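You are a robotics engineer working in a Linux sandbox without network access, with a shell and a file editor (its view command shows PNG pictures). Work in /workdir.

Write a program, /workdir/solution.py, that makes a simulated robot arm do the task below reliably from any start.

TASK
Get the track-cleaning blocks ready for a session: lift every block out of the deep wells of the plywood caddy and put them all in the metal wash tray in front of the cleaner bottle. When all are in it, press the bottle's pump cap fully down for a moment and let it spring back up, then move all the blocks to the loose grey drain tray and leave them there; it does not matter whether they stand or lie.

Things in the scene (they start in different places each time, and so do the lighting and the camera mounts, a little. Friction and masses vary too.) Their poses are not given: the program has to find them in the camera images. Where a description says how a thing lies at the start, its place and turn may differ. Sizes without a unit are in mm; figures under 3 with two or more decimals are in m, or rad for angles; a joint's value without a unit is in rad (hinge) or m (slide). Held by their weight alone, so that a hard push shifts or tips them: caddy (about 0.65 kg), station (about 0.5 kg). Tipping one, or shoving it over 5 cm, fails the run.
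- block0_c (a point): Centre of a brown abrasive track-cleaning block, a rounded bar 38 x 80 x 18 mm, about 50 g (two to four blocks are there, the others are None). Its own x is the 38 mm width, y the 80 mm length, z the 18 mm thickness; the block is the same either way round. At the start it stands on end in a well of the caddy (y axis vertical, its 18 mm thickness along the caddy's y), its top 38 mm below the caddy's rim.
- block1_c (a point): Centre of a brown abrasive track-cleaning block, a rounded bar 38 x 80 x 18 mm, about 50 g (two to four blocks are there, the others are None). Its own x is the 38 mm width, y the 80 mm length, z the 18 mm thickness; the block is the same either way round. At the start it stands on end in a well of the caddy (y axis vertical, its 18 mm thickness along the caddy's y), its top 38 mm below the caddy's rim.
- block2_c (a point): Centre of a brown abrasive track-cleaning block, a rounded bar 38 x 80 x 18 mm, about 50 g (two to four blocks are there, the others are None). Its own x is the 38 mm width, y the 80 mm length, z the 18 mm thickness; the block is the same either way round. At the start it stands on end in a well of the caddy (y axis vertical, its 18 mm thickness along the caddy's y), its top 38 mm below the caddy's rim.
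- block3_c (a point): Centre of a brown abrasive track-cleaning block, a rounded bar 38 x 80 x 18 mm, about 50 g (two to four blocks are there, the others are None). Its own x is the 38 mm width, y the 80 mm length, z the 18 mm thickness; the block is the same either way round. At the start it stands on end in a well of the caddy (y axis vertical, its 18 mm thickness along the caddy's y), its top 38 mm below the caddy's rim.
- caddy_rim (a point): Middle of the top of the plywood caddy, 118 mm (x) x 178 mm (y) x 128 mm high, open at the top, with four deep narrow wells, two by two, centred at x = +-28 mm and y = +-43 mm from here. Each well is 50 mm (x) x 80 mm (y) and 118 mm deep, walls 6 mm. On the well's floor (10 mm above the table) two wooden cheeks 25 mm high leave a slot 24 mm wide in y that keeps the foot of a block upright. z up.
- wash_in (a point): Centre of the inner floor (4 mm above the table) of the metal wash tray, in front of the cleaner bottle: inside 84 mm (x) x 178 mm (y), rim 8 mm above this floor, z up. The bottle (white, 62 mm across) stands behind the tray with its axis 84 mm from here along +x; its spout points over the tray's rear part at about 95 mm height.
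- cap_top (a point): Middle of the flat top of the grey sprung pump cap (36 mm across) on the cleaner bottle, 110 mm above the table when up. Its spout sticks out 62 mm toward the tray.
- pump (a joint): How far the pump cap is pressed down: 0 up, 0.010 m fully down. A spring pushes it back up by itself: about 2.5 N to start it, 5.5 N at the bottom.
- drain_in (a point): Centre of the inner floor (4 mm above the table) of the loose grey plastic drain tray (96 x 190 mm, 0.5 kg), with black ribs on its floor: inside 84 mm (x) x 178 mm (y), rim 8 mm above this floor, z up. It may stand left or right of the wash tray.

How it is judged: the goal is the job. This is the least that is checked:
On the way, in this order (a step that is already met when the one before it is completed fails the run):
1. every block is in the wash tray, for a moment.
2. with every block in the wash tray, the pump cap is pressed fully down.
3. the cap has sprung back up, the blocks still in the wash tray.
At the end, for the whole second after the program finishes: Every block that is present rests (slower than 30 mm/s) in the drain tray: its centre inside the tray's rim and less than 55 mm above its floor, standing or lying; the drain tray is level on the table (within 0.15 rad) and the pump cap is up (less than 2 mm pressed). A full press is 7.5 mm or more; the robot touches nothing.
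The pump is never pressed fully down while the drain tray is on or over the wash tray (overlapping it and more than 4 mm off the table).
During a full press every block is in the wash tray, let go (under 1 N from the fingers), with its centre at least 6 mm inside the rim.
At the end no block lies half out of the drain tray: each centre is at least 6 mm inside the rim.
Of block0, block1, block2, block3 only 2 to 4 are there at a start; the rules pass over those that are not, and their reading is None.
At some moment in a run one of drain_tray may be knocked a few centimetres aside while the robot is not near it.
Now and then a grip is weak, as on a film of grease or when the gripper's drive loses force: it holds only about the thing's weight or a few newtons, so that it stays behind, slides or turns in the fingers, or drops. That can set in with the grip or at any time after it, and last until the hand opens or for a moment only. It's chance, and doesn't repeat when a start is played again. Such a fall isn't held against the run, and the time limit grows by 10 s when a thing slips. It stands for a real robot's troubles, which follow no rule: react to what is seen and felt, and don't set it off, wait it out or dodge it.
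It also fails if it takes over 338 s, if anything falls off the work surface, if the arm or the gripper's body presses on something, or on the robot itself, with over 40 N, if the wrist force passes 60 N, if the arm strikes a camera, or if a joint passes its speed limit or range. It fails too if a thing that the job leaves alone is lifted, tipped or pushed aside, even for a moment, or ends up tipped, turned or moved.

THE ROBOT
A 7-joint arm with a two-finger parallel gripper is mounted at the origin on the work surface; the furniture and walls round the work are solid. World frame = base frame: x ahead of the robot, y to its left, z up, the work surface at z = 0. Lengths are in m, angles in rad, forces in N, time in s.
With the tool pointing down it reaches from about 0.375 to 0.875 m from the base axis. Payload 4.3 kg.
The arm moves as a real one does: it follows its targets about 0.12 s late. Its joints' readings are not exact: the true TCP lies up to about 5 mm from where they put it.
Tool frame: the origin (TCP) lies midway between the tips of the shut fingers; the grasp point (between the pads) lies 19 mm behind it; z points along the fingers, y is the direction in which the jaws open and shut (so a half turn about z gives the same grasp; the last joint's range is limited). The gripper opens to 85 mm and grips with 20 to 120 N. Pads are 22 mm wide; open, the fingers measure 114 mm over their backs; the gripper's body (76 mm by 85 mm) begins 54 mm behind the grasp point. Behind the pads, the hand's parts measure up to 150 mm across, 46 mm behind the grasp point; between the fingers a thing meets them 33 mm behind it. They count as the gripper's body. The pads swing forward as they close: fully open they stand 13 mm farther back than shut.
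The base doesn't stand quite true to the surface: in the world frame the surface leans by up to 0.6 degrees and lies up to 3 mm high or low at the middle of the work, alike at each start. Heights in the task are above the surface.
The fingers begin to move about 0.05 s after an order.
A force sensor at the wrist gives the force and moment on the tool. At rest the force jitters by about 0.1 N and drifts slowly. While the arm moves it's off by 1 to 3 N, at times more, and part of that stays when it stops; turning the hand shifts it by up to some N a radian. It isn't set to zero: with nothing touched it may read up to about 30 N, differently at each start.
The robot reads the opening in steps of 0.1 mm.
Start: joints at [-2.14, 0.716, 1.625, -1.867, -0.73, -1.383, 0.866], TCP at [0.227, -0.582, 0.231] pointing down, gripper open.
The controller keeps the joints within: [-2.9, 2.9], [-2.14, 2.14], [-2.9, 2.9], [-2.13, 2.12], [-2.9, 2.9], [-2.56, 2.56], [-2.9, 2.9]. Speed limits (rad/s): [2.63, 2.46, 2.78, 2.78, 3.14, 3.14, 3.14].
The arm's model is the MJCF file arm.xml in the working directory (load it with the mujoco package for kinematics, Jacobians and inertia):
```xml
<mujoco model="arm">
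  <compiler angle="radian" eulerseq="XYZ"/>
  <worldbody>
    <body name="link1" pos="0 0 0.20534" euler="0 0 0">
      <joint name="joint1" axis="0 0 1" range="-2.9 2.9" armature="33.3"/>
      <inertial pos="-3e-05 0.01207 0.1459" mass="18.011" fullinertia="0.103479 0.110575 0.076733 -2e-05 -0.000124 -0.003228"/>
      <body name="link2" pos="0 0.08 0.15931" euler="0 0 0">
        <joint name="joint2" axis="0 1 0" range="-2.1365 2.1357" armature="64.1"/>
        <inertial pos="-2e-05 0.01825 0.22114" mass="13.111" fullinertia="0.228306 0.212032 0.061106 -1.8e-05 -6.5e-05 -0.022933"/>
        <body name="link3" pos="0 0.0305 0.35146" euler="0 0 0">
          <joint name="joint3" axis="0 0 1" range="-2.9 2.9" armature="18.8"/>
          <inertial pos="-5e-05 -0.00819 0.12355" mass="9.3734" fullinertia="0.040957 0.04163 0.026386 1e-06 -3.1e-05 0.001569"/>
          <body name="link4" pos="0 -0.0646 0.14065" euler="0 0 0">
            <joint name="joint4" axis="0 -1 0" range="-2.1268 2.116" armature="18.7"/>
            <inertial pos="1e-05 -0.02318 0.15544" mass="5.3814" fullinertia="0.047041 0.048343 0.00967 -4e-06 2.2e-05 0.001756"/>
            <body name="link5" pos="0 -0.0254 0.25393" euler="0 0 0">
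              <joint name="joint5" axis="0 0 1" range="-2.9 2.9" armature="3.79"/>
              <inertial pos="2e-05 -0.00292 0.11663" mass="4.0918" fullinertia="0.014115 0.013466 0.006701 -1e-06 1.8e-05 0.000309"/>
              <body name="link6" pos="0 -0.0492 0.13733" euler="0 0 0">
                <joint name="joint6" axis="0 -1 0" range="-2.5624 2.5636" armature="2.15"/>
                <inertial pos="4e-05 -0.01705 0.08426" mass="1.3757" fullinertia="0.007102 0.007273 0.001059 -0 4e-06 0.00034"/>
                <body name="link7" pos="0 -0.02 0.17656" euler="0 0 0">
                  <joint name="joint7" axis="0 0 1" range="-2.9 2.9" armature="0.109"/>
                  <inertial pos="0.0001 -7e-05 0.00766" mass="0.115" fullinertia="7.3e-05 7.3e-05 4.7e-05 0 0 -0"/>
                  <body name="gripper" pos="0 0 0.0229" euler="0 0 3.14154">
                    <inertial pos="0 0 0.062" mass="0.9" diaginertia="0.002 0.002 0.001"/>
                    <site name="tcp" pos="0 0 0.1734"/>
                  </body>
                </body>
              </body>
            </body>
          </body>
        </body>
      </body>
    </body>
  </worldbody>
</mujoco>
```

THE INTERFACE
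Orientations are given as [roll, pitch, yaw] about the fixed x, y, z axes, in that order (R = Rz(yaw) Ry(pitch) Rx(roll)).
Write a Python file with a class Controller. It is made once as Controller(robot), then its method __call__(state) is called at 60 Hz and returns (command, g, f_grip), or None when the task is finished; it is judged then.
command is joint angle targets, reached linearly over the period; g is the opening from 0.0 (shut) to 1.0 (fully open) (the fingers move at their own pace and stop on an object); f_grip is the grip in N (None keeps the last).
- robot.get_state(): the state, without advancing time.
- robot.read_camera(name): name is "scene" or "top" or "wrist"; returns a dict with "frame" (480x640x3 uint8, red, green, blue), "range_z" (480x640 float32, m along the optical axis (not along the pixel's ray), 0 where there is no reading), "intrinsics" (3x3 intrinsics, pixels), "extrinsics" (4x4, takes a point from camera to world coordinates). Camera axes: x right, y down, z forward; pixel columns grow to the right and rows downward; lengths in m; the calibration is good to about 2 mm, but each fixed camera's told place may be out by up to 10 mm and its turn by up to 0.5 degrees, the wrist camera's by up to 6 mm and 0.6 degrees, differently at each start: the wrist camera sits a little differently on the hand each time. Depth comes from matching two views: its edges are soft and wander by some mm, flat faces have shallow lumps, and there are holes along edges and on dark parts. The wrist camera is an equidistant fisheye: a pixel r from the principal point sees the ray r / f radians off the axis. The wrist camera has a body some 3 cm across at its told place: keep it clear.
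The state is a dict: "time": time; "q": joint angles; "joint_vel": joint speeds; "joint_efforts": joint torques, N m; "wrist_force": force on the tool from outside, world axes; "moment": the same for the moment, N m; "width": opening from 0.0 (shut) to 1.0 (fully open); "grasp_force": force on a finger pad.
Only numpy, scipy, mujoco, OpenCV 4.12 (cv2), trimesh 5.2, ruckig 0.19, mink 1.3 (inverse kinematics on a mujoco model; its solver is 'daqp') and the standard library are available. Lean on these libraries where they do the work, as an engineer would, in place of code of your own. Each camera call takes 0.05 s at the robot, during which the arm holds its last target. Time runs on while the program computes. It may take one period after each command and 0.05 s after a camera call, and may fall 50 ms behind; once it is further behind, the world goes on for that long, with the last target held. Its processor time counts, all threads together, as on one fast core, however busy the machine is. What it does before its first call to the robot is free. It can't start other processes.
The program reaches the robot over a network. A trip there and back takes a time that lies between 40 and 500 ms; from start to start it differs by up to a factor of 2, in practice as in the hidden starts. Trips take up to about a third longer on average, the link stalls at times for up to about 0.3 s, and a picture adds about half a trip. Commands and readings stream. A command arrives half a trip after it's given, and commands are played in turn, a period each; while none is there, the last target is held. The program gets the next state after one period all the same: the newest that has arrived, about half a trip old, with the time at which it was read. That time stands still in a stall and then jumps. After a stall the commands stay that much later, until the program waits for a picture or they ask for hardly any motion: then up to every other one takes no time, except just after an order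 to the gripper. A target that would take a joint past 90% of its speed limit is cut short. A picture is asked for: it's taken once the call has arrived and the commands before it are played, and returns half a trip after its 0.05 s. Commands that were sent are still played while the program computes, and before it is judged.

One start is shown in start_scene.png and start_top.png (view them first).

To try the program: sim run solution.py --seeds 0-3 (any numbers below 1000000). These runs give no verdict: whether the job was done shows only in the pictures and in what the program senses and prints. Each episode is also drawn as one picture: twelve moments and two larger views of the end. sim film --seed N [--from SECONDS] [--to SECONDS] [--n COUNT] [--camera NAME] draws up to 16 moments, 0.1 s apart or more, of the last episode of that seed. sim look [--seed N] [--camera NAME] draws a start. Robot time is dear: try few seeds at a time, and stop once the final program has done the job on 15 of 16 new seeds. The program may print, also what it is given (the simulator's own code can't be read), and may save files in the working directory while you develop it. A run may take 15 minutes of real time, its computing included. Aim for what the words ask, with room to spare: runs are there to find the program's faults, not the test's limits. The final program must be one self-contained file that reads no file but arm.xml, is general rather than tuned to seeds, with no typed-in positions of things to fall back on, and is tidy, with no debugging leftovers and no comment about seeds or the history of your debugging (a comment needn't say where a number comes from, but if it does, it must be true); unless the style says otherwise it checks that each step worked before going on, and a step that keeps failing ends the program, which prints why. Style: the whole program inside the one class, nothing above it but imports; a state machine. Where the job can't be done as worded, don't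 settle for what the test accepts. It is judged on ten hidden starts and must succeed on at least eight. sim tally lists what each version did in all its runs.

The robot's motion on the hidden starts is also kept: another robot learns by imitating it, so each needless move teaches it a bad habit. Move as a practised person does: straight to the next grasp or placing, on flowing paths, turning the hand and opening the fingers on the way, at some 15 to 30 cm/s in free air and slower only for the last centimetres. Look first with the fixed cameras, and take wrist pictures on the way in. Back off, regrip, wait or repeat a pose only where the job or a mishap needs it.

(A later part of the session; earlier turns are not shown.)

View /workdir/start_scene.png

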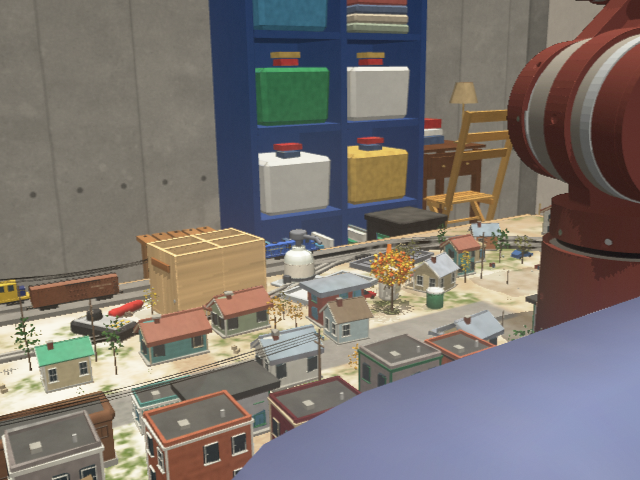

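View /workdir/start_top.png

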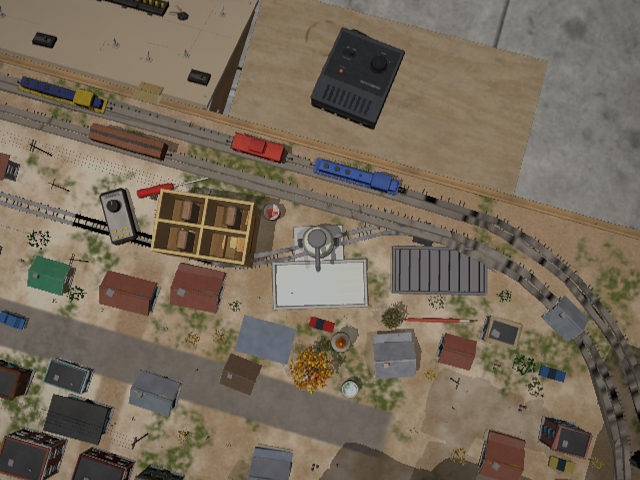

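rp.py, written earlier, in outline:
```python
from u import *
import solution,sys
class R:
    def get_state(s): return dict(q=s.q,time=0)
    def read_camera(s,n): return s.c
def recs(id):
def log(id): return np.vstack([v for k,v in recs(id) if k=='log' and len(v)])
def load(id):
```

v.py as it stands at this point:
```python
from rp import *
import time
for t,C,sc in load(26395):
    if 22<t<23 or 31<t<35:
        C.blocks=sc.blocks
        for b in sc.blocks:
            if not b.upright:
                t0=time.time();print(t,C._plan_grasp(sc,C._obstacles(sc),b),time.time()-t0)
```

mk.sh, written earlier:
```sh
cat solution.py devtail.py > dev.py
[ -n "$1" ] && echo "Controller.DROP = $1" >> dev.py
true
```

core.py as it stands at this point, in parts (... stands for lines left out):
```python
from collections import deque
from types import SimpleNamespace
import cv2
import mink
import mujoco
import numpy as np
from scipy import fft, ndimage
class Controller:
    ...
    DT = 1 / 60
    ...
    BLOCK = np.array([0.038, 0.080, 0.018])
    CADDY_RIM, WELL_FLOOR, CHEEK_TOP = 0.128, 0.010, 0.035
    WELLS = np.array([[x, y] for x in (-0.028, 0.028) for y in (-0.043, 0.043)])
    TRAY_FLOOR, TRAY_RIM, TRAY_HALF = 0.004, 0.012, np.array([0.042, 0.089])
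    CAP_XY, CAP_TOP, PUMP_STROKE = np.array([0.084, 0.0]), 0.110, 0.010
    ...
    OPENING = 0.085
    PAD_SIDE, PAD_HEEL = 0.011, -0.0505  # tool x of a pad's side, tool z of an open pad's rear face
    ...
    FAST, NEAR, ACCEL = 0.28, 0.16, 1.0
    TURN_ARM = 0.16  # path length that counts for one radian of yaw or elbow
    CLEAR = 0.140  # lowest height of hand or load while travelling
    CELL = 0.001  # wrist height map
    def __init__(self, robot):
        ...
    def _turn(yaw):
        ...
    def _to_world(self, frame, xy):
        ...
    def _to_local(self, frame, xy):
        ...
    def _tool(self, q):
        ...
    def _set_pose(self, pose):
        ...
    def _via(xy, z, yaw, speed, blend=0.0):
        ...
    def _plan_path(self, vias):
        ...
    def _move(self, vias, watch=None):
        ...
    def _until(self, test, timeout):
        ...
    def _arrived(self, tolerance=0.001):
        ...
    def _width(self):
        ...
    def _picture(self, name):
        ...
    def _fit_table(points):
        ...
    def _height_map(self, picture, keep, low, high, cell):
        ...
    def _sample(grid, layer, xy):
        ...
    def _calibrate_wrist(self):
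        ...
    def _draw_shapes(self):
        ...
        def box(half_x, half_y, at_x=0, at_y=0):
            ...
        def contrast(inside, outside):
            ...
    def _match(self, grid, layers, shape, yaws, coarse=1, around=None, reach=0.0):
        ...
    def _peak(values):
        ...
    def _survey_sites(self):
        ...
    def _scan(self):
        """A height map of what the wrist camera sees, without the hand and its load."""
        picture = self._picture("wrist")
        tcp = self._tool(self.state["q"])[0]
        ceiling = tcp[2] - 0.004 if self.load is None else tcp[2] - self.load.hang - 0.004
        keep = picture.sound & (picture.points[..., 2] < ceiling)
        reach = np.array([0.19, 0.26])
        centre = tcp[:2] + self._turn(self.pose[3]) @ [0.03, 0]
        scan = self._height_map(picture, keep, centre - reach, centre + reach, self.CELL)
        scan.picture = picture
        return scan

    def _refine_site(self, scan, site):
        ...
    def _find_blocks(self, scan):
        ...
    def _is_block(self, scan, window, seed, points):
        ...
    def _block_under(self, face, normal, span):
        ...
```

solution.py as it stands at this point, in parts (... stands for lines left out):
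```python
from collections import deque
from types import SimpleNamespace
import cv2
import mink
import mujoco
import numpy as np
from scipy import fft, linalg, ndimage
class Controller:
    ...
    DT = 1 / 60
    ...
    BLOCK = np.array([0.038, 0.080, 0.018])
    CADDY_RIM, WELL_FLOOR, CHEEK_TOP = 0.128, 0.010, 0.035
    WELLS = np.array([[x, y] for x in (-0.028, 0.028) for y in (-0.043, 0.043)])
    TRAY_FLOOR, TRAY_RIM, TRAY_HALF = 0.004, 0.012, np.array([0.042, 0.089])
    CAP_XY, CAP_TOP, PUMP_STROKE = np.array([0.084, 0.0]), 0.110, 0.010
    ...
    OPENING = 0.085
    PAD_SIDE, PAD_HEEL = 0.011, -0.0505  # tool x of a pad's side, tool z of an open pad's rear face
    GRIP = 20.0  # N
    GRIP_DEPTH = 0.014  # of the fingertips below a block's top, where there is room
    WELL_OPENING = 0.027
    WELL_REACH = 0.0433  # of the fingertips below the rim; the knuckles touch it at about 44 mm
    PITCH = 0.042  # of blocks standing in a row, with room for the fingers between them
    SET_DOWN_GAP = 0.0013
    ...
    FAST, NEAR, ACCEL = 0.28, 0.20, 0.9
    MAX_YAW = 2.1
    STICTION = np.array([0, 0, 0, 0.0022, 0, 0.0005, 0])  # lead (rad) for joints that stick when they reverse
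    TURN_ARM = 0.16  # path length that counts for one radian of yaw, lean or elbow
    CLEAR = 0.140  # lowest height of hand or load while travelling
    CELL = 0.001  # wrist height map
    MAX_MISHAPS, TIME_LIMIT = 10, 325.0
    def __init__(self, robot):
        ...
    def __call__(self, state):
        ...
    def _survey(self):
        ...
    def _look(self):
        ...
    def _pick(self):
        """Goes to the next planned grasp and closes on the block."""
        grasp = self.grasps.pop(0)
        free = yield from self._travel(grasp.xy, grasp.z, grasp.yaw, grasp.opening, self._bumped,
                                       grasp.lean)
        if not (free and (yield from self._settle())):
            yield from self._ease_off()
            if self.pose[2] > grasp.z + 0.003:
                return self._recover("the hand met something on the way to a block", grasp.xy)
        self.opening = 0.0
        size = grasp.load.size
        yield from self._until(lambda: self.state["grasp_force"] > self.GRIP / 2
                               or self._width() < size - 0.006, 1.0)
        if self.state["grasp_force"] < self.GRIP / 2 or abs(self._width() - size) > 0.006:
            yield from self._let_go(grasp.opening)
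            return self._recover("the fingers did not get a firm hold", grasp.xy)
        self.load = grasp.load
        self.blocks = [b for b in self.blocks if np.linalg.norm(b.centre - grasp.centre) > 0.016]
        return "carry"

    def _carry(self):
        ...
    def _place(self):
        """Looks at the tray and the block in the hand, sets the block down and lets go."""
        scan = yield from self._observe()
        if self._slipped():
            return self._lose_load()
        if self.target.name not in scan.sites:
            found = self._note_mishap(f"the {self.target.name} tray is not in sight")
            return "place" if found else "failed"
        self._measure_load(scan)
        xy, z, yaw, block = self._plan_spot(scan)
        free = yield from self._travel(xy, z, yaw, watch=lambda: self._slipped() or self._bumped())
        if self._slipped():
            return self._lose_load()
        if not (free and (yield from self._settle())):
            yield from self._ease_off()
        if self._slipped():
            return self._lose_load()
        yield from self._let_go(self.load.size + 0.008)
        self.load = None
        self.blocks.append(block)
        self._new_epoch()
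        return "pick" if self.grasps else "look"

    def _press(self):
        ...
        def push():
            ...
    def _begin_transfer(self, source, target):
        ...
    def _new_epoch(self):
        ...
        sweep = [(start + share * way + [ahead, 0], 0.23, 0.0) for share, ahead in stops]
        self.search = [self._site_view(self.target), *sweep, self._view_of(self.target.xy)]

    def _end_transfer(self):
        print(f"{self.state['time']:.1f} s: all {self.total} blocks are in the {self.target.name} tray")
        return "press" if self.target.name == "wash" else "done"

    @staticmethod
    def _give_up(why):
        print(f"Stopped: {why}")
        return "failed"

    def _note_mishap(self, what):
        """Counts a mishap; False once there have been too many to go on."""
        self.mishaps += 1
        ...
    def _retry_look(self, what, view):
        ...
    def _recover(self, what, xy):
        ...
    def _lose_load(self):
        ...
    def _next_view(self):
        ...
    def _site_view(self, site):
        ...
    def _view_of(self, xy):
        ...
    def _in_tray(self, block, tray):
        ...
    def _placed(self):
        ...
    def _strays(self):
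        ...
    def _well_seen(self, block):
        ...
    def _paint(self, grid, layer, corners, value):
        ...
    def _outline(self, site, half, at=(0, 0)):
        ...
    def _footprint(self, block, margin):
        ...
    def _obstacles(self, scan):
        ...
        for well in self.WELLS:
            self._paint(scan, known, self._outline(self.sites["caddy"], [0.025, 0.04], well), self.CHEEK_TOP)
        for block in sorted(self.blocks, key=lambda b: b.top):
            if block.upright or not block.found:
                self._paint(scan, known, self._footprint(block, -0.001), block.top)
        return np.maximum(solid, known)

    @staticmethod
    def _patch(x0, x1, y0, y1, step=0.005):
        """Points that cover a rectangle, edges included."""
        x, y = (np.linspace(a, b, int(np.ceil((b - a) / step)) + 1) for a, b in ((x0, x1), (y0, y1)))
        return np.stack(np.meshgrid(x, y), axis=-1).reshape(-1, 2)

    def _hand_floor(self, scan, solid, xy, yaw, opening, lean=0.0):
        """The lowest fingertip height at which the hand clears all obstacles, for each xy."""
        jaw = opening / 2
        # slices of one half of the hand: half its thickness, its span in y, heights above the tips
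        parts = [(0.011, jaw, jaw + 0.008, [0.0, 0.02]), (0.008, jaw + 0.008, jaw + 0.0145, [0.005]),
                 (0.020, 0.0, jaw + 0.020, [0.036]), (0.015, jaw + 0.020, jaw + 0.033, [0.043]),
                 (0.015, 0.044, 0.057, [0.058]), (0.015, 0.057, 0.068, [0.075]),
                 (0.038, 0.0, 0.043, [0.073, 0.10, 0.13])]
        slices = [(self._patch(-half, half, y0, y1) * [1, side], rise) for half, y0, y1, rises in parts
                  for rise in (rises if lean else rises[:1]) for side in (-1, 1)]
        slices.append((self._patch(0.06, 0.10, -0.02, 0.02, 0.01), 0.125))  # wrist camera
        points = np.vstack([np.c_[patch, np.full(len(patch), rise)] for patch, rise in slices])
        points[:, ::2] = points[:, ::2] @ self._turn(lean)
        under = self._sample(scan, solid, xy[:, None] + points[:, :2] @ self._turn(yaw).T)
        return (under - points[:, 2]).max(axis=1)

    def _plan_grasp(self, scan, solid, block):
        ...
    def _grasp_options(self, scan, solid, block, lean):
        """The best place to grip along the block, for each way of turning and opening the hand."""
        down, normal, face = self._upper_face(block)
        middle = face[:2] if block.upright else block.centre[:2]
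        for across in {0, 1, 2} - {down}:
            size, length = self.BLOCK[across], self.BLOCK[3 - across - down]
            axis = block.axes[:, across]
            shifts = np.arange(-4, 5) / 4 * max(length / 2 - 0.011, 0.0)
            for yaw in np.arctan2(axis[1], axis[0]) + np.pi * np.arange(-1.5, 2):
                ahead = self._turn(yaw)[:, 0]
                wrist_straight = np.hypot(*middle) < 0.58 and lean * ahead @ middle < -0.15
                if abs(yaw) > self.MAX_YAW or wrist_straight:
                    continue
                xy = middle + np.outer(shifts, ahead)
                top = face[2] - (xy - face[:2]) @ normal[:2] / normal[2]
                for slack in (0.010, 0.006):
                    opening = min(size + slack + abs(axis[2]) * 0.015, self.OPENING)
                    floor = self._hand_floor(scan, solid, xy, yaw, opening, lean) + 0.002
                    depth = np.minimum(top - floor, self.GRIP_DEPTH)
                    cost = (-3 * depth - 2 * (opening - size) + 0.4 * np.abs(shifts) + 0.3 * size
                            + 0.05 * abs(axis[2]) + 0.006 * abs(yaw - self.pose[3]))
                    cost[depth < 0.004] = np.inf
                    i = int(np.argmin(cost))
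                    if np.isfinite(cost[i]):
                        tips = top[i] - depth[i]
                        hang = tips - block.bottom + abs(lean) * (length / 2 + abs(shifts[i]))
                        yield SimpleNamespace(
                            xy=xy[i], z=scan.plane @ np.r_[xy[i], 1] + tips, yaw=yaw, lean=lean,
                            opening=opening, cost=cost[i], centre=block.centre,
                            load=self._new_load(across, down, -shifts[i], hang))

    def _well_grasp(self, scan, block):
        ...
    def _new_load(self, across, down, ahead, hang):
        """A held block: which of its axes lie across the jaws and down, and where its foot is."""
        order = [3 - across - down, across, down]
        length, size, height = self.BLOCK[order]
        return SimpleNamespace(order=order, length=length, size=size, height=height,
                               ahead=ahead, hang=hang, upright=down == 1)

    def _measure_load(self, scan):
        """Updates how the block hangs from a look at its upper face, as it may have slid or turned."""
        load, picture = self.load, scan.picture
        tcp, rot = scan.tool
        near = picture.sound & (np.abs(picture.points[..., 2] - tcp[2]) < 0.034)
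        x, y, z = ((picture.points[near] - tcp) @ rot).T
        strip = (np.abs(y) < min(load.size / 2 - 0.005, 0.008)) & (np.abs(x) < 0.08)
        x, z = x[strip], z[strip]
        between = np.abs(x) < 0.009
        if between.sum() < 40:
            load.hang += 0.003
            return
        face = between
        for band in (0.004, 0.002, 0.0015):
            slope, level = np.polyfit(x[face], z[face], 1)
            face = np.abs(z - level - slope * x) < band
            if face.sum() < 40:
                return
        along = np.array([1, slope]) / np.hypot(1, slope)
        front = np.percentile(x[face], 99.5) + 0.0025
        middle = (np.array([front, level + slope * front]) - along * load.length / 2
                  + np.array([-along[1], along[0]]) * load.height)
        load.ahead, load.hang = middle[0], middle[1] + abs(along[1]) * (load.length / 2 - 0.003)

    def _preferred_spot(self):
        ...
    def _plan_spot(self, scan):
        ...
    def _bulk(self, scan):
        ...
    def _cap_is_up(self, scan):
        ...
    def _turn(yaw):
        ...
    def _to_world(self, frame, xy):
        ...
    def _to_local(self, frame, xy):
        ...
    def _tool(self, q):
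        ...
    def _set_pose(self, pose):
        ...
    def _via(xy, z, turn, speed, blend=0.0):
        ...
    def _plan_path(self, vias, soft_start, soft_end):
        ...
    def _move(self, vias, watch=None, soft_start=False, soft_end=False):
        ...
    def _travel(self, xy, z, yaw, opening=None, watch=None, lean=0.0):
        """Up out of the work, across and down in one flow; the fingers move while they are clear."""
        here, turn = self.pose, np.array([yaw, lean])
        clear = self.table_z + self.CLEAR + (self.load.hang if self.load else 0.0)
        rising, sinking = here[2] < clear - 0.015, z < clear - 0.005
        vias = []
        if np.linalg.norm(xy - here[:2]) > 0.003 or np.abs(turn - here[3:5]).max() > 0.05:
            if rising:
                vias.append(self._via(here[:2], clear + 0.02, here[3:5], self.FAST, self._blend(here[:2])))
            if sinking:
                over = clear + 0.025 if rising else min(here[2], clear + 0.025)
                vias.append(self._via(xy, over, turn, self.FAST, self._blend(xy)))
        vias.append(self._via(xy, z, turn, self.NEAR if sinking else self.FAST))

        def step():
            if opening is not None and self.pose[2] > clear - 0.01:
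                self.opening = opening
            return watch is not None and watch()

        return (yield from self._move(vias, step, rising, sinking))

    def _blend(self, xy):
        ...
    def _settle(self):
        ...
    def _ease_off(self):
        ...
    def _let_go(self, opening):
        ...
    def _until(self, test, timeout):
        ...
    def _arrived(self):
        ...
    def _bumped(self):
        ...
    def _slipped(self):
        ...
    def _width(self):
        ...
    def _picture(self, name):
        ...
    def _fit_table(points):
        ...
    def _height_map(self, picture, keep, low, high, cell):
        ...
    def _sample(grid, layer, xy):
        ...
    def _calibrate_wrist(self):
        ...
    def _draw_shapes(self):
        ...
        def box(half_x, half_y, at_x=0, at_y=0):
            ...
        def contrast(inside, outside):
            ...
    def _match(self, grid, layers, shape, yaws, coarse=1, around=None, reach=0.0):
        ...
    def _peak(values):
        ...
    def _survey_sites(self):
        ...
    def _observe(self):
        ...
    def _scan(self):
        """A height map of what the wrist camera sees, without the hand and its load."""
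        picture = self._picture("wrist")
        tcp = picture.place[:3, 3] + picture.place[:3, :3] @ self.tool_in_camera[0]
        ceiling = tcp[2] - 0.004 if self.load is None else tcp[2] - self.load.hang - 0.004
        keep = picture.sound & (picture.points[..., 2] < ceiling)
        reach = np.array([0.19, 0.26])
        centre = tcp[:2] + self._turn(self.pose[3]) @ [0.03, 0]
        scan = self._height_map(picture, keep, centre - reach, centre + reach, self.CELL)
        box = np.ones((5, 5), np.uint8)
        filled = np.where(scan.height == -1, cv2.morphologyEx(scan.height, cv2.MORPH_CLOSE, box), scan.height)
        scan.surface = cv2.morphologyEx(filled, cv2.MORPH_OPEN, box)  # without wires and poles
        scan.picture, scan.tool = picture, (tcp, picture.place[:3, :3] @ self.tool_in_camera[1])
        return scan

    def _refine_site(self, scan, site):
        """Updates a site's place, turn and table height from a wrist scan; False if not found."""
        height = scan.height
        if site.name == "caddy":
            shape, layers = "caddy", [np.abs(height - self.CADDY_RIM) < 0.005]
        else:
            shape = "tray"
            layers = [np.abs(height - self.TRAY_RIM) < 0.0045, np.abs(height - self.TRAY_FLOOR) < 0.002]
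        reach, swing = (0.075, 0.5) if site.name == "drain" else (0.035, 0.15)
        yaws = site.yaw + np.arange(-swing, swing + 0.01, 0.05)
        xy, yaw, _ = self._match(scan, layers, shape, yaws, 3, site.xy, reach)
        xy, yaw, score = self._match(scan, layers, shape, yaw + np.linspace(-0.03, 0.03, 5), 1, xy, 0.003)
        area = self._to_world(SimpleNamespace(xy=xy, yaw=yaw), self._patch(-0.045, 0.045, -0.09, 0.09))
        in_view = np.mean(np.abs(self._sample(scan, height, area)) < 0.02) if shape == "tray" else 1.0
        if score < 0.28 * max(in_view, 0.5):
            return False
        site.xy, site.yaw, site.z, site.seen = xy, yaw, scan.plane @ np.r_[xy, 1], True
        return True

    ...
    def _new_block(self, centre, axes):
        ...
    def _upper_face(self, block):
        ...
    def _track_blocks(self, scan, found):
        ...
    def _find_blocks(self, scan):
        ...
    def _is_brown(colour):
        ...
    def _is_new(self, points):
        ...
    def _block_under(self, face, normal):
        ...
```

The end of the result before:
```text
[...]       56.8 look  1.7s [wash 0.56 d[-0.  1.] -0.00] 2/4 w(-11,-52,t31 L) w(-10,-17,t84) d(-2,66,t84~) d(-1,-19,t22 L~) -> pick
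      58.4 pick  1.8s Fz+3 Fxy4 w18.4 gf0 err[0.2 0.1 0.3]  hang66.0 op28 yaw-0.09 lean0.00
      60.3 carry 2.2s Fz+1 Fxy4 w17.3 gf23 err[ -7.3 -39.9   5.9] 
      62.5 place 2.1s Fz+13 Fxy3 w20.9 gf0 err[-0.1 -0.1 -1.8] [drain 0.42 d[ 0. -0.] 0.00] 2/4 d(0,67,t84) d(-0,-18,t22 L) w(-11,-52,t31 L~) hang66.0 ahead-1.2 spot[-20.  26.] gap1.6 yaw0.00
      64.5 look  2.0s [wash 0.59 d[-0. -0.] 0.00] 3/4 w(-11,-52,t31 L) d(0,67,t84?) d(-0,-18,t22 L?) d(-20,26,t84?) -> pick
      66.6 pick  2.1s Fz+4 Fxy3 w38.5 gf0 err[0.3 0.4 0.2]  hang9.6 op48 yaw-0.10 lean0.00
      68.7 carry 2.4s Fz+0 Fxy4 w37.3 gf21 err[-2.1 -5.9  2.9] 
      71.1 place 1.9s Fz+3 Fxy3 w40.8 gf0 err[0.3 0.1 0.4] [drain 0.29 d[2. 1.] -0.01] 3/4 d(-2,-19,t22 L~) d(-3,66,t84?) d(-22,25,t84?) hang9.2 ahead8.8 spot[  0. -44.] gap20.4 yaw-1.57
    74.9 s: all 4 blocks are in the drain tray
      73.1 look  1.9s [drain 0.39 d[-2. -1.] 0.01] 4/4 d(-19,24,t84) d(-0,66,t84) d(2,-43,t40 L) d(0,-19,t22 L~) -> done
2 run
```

```bash
cd /workdir; cat > v.py <<'E'
from rp import *
L=log(50559)
def show(a,b,k=3):
    for r in L[(L[:,0]>a)&(L[:,0]<b)][::k]: print(round(r[0],2),(r[1:4]*1000).round(1),(r[4:7]*1000).round(1),r[7:10].round(1),round(r[10]*1e3,1),round(r[11],1))
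    print()
show(33.9,35.1,5);show(38.1,39.6,4)
E
python v.py; python rp.py 50559 35.6 83.9 87.6
```

View /workdir/a.png

```text
34.08 [513.3  72.9  23.6] [513.5  73.   23.8] [-6.6 -1.4 12.8] 17.3 22.6
34.15 [513.3  72.9  24.5] [513.5  73.1  23.7] [-5.3 -0.9 -2.4] 17.5 16.3
34.23 [513.3  72.9  27.7] [513.5  73.1  23.8] [-5.3 -0.8 -1.9] 17.9 2.6
34.33 [513.3  72.9  34. ] [513.5  73.1  23.7] [-5.2 -0.9 -2. ] 17.9 2.4
34.41 [513.3  72.9  45.1] [513.4  73.1  23.7] [-5.5 -1.  -1.7] 17.9 2.3
34.47 [513.3  72.9  62.2] [513.4  73.   23.6] [-5.3 -0.6 -1.9] 17.9 2.3
34.56 [513.3  72.9  84.3] [513.4  73.1  23.6] [-5.3 -0.7 -1.7] 17.9 2.3
34.65 [513.3  72.9 107.6] [513.3  73.   24.5] [-4.8 -0.5 -2.5] 17.9 2.2
34.73 [513.4  72.7 130.8] [510.9  72.5  29. ] [-5.9 -0.5 -3.1] 17.9 1.9
34.83 [513.8  71.2 151.2] [508.3  71.8  40.5] [-7.5  1.4 -4.2] 16.8 0.0
34.9 [514.5  68.5 163.1] [508.2  71.8  55.5] [-7.  -2.3 -2.9] 4.8 0.0
34.98 [514.5  68.1 164.5] [508.9  72.   77.3] [-4.4 -2.4 -1.2] 0.0 0.0
35.07 [512.7  68.3 166.3] [510.1  72.2 101.9] [-5.9 -0.7 -2.3] 0.0 0.0

38.11 [511.9  74.9  23.5] [511.8  75.   23.3] [-5.3 -0.7 -2. ] 25.5 0.0
38.17 [511.9  74.9  23.6] [511.9  75.1  23.4] [-7.5 -0.1 11.1] 17.3 22.0
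38.24 [511.9  74.9  24.5] [511.9  75.1  23.4] [-6.6  0.2 13.5] 17.3 22.4
38.3 [511.9  74.9  26.8] [511.9  75.1  23.3] [-6.5 -0.1 13.2] 17.3 22.3
38.36 [511.9  74.9  31. ] [511.9  75.1  23.3] [-6.3  0.  13.1] 17.3 22.3
38.44 [511.9  74.9  37.7] [511.9  75.1  23.4] [-6.3 -0.  11.5] 17.3 22.2
38.51 [511.9  74.9  48. ] [512.2  75.1  23.9] [-5.8 -0.  -2.8] 17.3 20.4
38.57 [511.9  74.9  62.2] [511.6  75.   25.7] [-4.9 -0.3 -3.6] 17.3 20.4
38.65 [511.9  74.9  79.7] [508.6  74.3  32.3] [-5.9 -2.  -4.8] 17.3 20.4
38.71 [511.9  74.9  98.3] [507.7  74.   40.2] [ 2.8 -4.1 -5.2] 17.3 20.2
38.78 [511.9  74.9 117. ] [508.2  74.1  52.8] [-5.  -0.4 -5.4] 17.3 20.4
38.83 [512.   74.6 135.3] [508.2  74.1  66.6] [-5.3 -0.8 -3.8] 17.3 20.4
38.83 [512.4  73.2 151.2] [508.2  74.1  66.6] [-5.3 -0.8 -3.8] 17.3 20.4
38.98 [513.2  70.5 163.1] [509.7  74.5 109.3] [-6.1 -1.  -0.8] 17.3 20.5
39.04 [514.4  66.4 171.6] [512.2  75.1 122.8] [-6.6 -1.2 -0.2] 17.3 20.5
39.12 [516.   60.9 177.1] [513.   75.1 136. ] [-5.1 -0.4 -3.3] 17.3 20.5
39.17 [518.1  53.5 179.5] [511.   73.8 146.5] [-6.5 -0.2 -2.8] 17.3 20.5
39.23 [520.6  44.7 179.1] [510.5  71.9 157.4] [-7.1  0.3 -1.8] 17.3 20.5
39.31 [523.2  35.6 177.7] [513.   68.6 170. ] [-5.4  1.5 -2.4] 17.3 20.5
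39.38 [525.8  26.5 176.2] [516.1  63.3 178.6] [-6.3 -1.6  0.1] 17.3 20.5
39.43 [528.4  17.4 174.7] [517.9  58.4 181.8] [-6.6 -1.  -1.9] 17.3 20.5
39.51 [531.    8.3 173.2] [520.6  49.3 183.1] [-4.6 -1.  -1.1] 17.3 20.5
39.58 [533.6  -0.8 171.7] [522.9  40.  182.5] [-3.3 -1.  -3.5] 17.3 20.5
```

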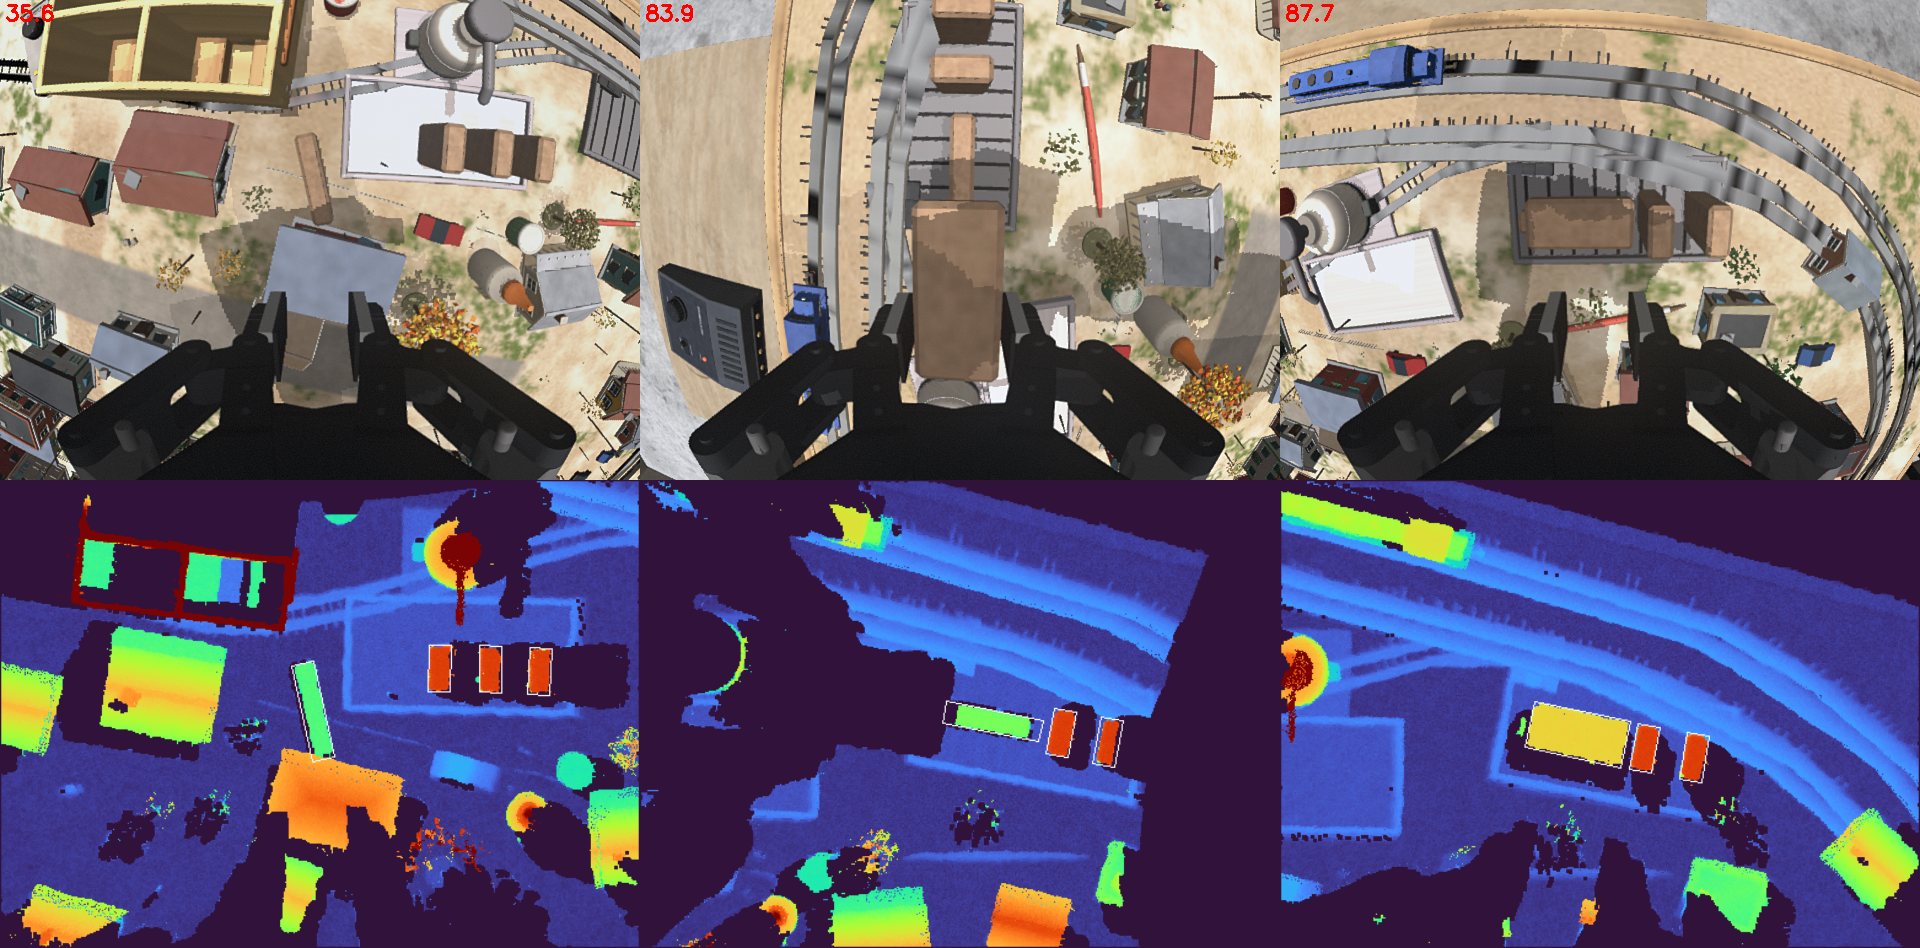

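```bash
cd /workdir; python - <<'E'
s=open('solution.py').read()
def rep(a,b):
    global s
    assert s.count(a)==1,a
    s=s.replace(a,b)
def sec(a,b,new):
    global s
    i=s.index(a);j=s.index(b,i);s=s[:i]+new+s[j:]
sec("        xy, yaw, score = self._match(scan, layers","        area =",'''        fine = np.linspace(-0.03, 0.03, 5)
        elsewhere = site.seen and np.linalg.norm(xy - site.xy) > 0.006
        xy, yaw, score = self._match(scan, layers, shape, yaw + fine, 1, xy, 0.003)
        if elsewhere:  # a partly hidden site is taken to have moved only on clear evidence
            unmoved = self._match(scan, layers, shape, site.yaw + fine, 1, site.xy, 0.002)
            if score < 1.2 * unmoved[2] + 0.02:
                xy, yaw, score = unmoved
''')
sec("        self._measure_load(scan)\n","        if not (free and (yield from self._settle())):\n            yield from self._ease_off()\n        if self._slipped",'''        load = self.load
        self._measure_load(scan.picture)
        xy, z, yaw, block = self._plan_spot(scan)
        foot = z - load.hang
        for _ in range(4):
            grip = self.state["grasp_force"]
            free = yield from self._travel(xy, foot + load.hang, yaw, watch=lambda: (
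                self._slipped() or self._bumped() or abs(self.state["grasp_force"] - grip) > 7))
            if self._slipped():
                return self._lose_load()
            if free or self._bumped():
                break
            self._measure_load(self._picture("wrist"))  # the grip changed: the block may have slid
''')
rep("self._let_go(self.load.size + 0.008)","self._let_go(load.size + 0.008)")
rep('''    def _measure_load(self, scan):''','''    def _measure_load(self, picture):''')
rep('''        load, picture = self.load, scan.picture
        tcp, rot = scan.tool
''','''        load, (tcp, rot) = self.load, self._tool_at(picture)
''')
rep('''        tcp = picture.place[:3, 3] + picture.place[:3, :3] @ self.tool_in_camera[0]
''','''        tcp = self._tool_at(picture)[0]
''')
rep("scan.picture, scan.tool = picture, (tcp, picture.place[:3, :3] @ self.tool_in_camera[1])","scan.picture = picture")
rep('''    @staticmethod
    def _fit_table''','''    def _tool_at(self, picture):
        """Where the tool was when a wrist picture was taken."""
        (offset, turn), rot = self.tool_in_camera, picture.place[:3, :3]
        return picture.place[:3, 3] + rot @ offset, rot @ turn

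    @staticmethod
    def _fit_table''')
rep('''        jaw = opening / 2
''','''        jaw, palm = opening / 2, 0.073 - self._setback(opening)
''')
rep("[0.073, 0.10, 0.13]","[palm, 0.10, 0.13]")
rep("0.01), 0.125))  # wrist","0.01), palm + 0.052))  # wrist")
rep('''    def _hand_floor(''','''    def _setback(self, opening):
        """How far behind the TCP the fingertips stand at an opening."""
        return 0.013 * (opening / self.OPENING) ** 3

    def _hand_floor(''')
rep('''                        tips = top[i] - depth[i]
                        hang = tips - block''','''                        tcp = top[i] - depth[i] - self._setback(size)
                        hang = tcp - block''')
rep("xy=xy[i], z=scan.plane @ np.r_[xy[i], 1] + tips, yaw=yaw, lean=lean,","xy=xy[i] - ahead * np.sin(lean) * self._setback(size),\n                            z=scan.plane @ np.r_[xy[i], 1] + tcp, yaw=yaw, lean=lean,")
rep("self.table_z + self.CLEAR + (self.load.hang if self.load else 0.0)","self.table_z + self.CLEAR + (self.load.hang if self.load else 0.0)")
rep("tcp[2] - self.load.hang - 0.004\n","tcp[2] - self.load.hang - 0.004\n")
open('solution.py','w').write(s)
E
sh mk.sh "[(1,40),(3,58)]"; sim run dev.py --seeds 8-10 | grep -v drawn | cut -c1-200
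```

```text
seed 8: stopped at 21.17 s: the force at the wrist passed 60 N (21.17 s, 0.24 s of it while the program computed)
  peaks (forces smoothed over 0.04 s; joint_speed as a share of its limit): {'wrist_N': 61.83, 'joint_speed': 0.51}
  printed:
    id 28304
       0.0 look  4.3s [caddy 0.71 d[-3.  2.] -0.01] 0/3 c(-30,43,t90) c(-33,-42,t90) c(26,-42,t90) -> pick
       4.3 pick  2.0s Fz+4 Fxy3 w17.5 gf6 err[-0.1 -0.2  0.2]  hang75.0 op27 yaw0.13 lean0.00
    7.6 s: the block slipped from the fingers
       6.3 carry 1.3s Fz+3 Fxy4 w0.0 gf0 err[10.2 33.8  3.3] 
       7.6 look  0.6s [caddy 0.72 d[-1. -1.] -0.00] [wash 0.66 d[-3. -2.] -0.01] 0/3 c(-27,43,t90) c(-29,-46,t90) c(23,-43,t90) -> pick
       8.2 pick  2.2s Fz+12 Fxy5 w18.7 gf0 err[ 0.6  0.1 -0.3]  hang75.9 op27 yaw0.12 lean0.00
      10.4 carry 2.0s Fz+0 Fxy3 w16.9 gf23 err[14.4 44.8  4.8] 
      12.3 place 2.1s Fz+0 Fxy5 w22.9 gf0 err[0.3 0.2 0.3] [wash 0.62 d[1. 2.] -0.00] 0/3 c(-27,43,t90~) c(23,-43,t90~) hang75.9 ahead-2.1 spot[-11. -51.] gap1.7 yaw0.00
      14.5 pick  2.9s Fz+5 Fxy3 w17.5 gf8 err[-0.   0.3  0.2]  hang74.7 op27 yaw0.12 lean0.00
    19.1 s: the block slipped from the fingers
      17.4 carry 1.7s Fz+5 Fxy3 w0.0 gf0 err[34.1 55.9  5.9] 
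      19.1 look  0.6s [wash 0.55 d[-1. -1.] -0.00] 1/3 w(-9,-46,t84) c(-28,47,t91) c(37,-67,t177 L) -> pick
seed 9: ran (36.77 s, 0.21 s of it while the program computed)
  peaks (forces smoothed over 0.04 s; joint_speed as a share of its limit): {'wrist_N': 10.54, 'joint_speed': 0.38}
  printed:
    id 22603
       0.0 look  2.9s [caddy 0.67 d[-11.  -3.] -0.00] 0/4 c(-30,42,t90) c(-30,-41,t90) c(23,-42,t90) c(34,43,t90) -> pick
       2.9 pick  2.1s Fz+0 Fxy6 w19.9 gf0 err[0.3 0.2 0.3]  hang74.7 op27 yaw0.11 lean0.00
    6.2 s: the block slipped from the fingers
       5.0 carry 1.3s Fz+1 Fxy4 w0.0 gf0 err[  6.6 -43.1   3.8] 
       6.2 look  0.6s [caddy 0.69 d[-0.  1.] -0.00] 0/4 c(-30,42,t90) c(-30,-41,t90) c(32,43,t90) c(26,-42,t90) -> pick
       6.8 pick  2.0s Fz+2 Fxy2 w19.9 gf0 err[0.3 0.2 0.4]  hang74.7 op27 yaw0.11 lean0.00
       8.8 carry 2.2s Fz+1 Fxy3 w16.9 gf23 err[ -0.1 -12.6   0.8] 
      11.0 place 1.9s Fz+3 Fxy3 w22.9 gf0 err[-0.7 -0.5 -0.5] [wash 0.61 d[-4. -3.] 0.00] 0/4 c(-30,42,t90~) c(-30,-41,t90~) c(26,-42,t90~) hang75.8 ahead-1.9 spot[-11.  68.] gap1.1 yaw0.00
      13.0 pick  3.1s Fz+5 Fxy4 w17.5 gf6 err[ 0.1 -0.5  0.3]  hang75.1 op27 yaw0.11 lean0.00
    17.7 s: the block slipped from the fingers
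      16.1 carry 1.6s Fz+2 Fxy5 w0.0 gf0 err[ -1.9 -55.7   3.9] 
      17.7 look  0.7s [wash 0.59 d[1. 2.] -0.00] 1/4 c(-36,70,t115) w(-11,65,t84) c(-27,-42,t90) c(25,-42,t90) -> look
      18.4 look  1.4s [caddy 0.71 d[-0. -1.] 0.01] 1/4 c(-34,72,t115) c(-25,-42,t90) c(26,-41,t90) w(-11,65,t84~) -> pick
      19.8 pick  2.0s Fz+1 Fxy3 w17.5 gf6 err[-0.4  0.5 -0.4]  hang75.3 op27 yaw0.12 lean0.00
      21.8 carry 2.4s Fz+1 Fxy4 w16.9 gf23 err[  1.3 -19.6   1.7] 
      24.1 place 2.1s Fz+2 Fxy3 w16.9 gf23 err[-0.1  0.2  0.1] [wash 0.55 d[-0. -1.] -0.00] 1/4 w(-10,66,t84) c(-34,72,t115~) c(-25,-42,t90~) hang76.0 ahead0.1 spot[-11.  26.] gap1.3 yaw0.00
      26.2 pick  3.3s Fz+3 Fxy3 w17.5 gf6 err[-0.4 -0.7  0.3]  hang75.3 op27 yaw0.12 lean0.00
      29.6 carry 2.2s Fz+3 Fxy4 w16.9 gf22 err[ -0.9 -12.4   1.3] 
      31.8 place 2.0s Fz+2 Fxy5 w22.8 gf0 err[ 0.  -0.1  0.2] [wash 0.50 d[-0.  0.] 0.00] 2/4 c(-36,75,t117) w(-9,25,t84) w(-10,66,t84) hang76.3 ahead-0.3 spot[-11. -16.] gap1.4 yaw0.00
    Stopped: a block lies where the fingers cannot get at it
      33.8 look  1.5s [caddy 0.70 d[-1.  2.] -0.00] 3/4 c(-33,72,t115) w(-8,-15,t84) w(-9,26,t84) w(-10,66,t84~) -> failed
seed 10: ran (30.66 s, 0.22 s of it while the program computed)
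  peaks (forces smoothed over 0.04 s; joint_speed as a share of its limit): {'wrist_N': 8.09, 'joint_speed': 0.51}
  printed:
    id 47270
       0.0 look  4.2s [caddy 0.68 d[-2. -4.] 0.00] 0/3 c(-29,42,t90) c(23,-42,t90) c(26,44,t90) -> pick
       4.2 pick  2.4s Fz+1 Fxy4 w18.7 gf0 err[0.2 0.5 0.2]  hang75.3 op27 yaw-0.11 lean0.00
    8.0 s: the block slipped from the fingers
       6.6 carry 1.4s Fz+0 Fxy3 w0.0 gf0 err[22.  52.8  4.6] 
       8.0 look  0.6s [caddy 0.71 d[-1. -0.] -0.01] 0/3 c(-28,42,t90) c(30,-47,t90) c(22,43,t90) -> pick
       8.6 pick  2.1s Fz+4 Fxy3 w17.5 gf6 err[0.2 0.2 0.4]  hang76.2 op27 yaw-0.11 lean0.00
      10.7 carry 2.0s Fz+1 Fxy3 w16.9 gf22 err[24.5 57.5  4. ] 
      12.7 place 2.2s Fz+1 Fxy3 w21.6 gf0 err[ 0.1 -0.   0.3] [wash 0.60 d[-3.  1.] 0.00] 0/3 c(-28,42,t90~) c(22,43,t90~) hang77.1 ahead-0.1 spot[-11. -51.] gap1.1 yaw0.00
      14.9 pick  3.2s Fz+3 Fxy3 w17.5 gf6 err[-0.   0.5  0.2]  hang75.0 op27 yaw-0.11 lean0.00
    19.7 s: the block slipped from the fingers
      18.1 carry 1.6s Fz+0 Fxy4 w0.0 gf0 err[ 7.9 43.4  2.7] 
      19.7 look  0.6s [caddy 0.70 d[ 0. -0.] 0.01] 1/3 w(-11,-46,t84) c(-20,20,t115) c(24,43,t90) -> pick
      20.3 pick  2.4s Fz+4 Fxy3 w18.7 gf0 err[ 0.  -0.2  0.3]  hang74.9 op27 yaw-0.10 lean0.00
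      22.7 carry 2.2s Fz+0 Fxy4 w16.8 gf23 err[ 3.2 15.2  1.4] 
      24.9 place 2.1s Fz+1 Fxy4 w19.2 gf0 err[-0.4  0.1 -0.3] [wash 0.56 d[-0. -0.] -0.00] 1/3 w(-10,-46,t84) c(-24,18,t116) hang77.5 ahead3.5 spot[-11.  -9.] gap1.4 yaw0.00
    Stopped: a block lies where the fingers cannot get at it
      27.0 look  1.8s [caddy 0.70 d[1. 1.] -0.00] 2/3 w(-9,-6,t84) c(-21,22,t115) w(-10,-46,t84?) -> failed
3 run
```

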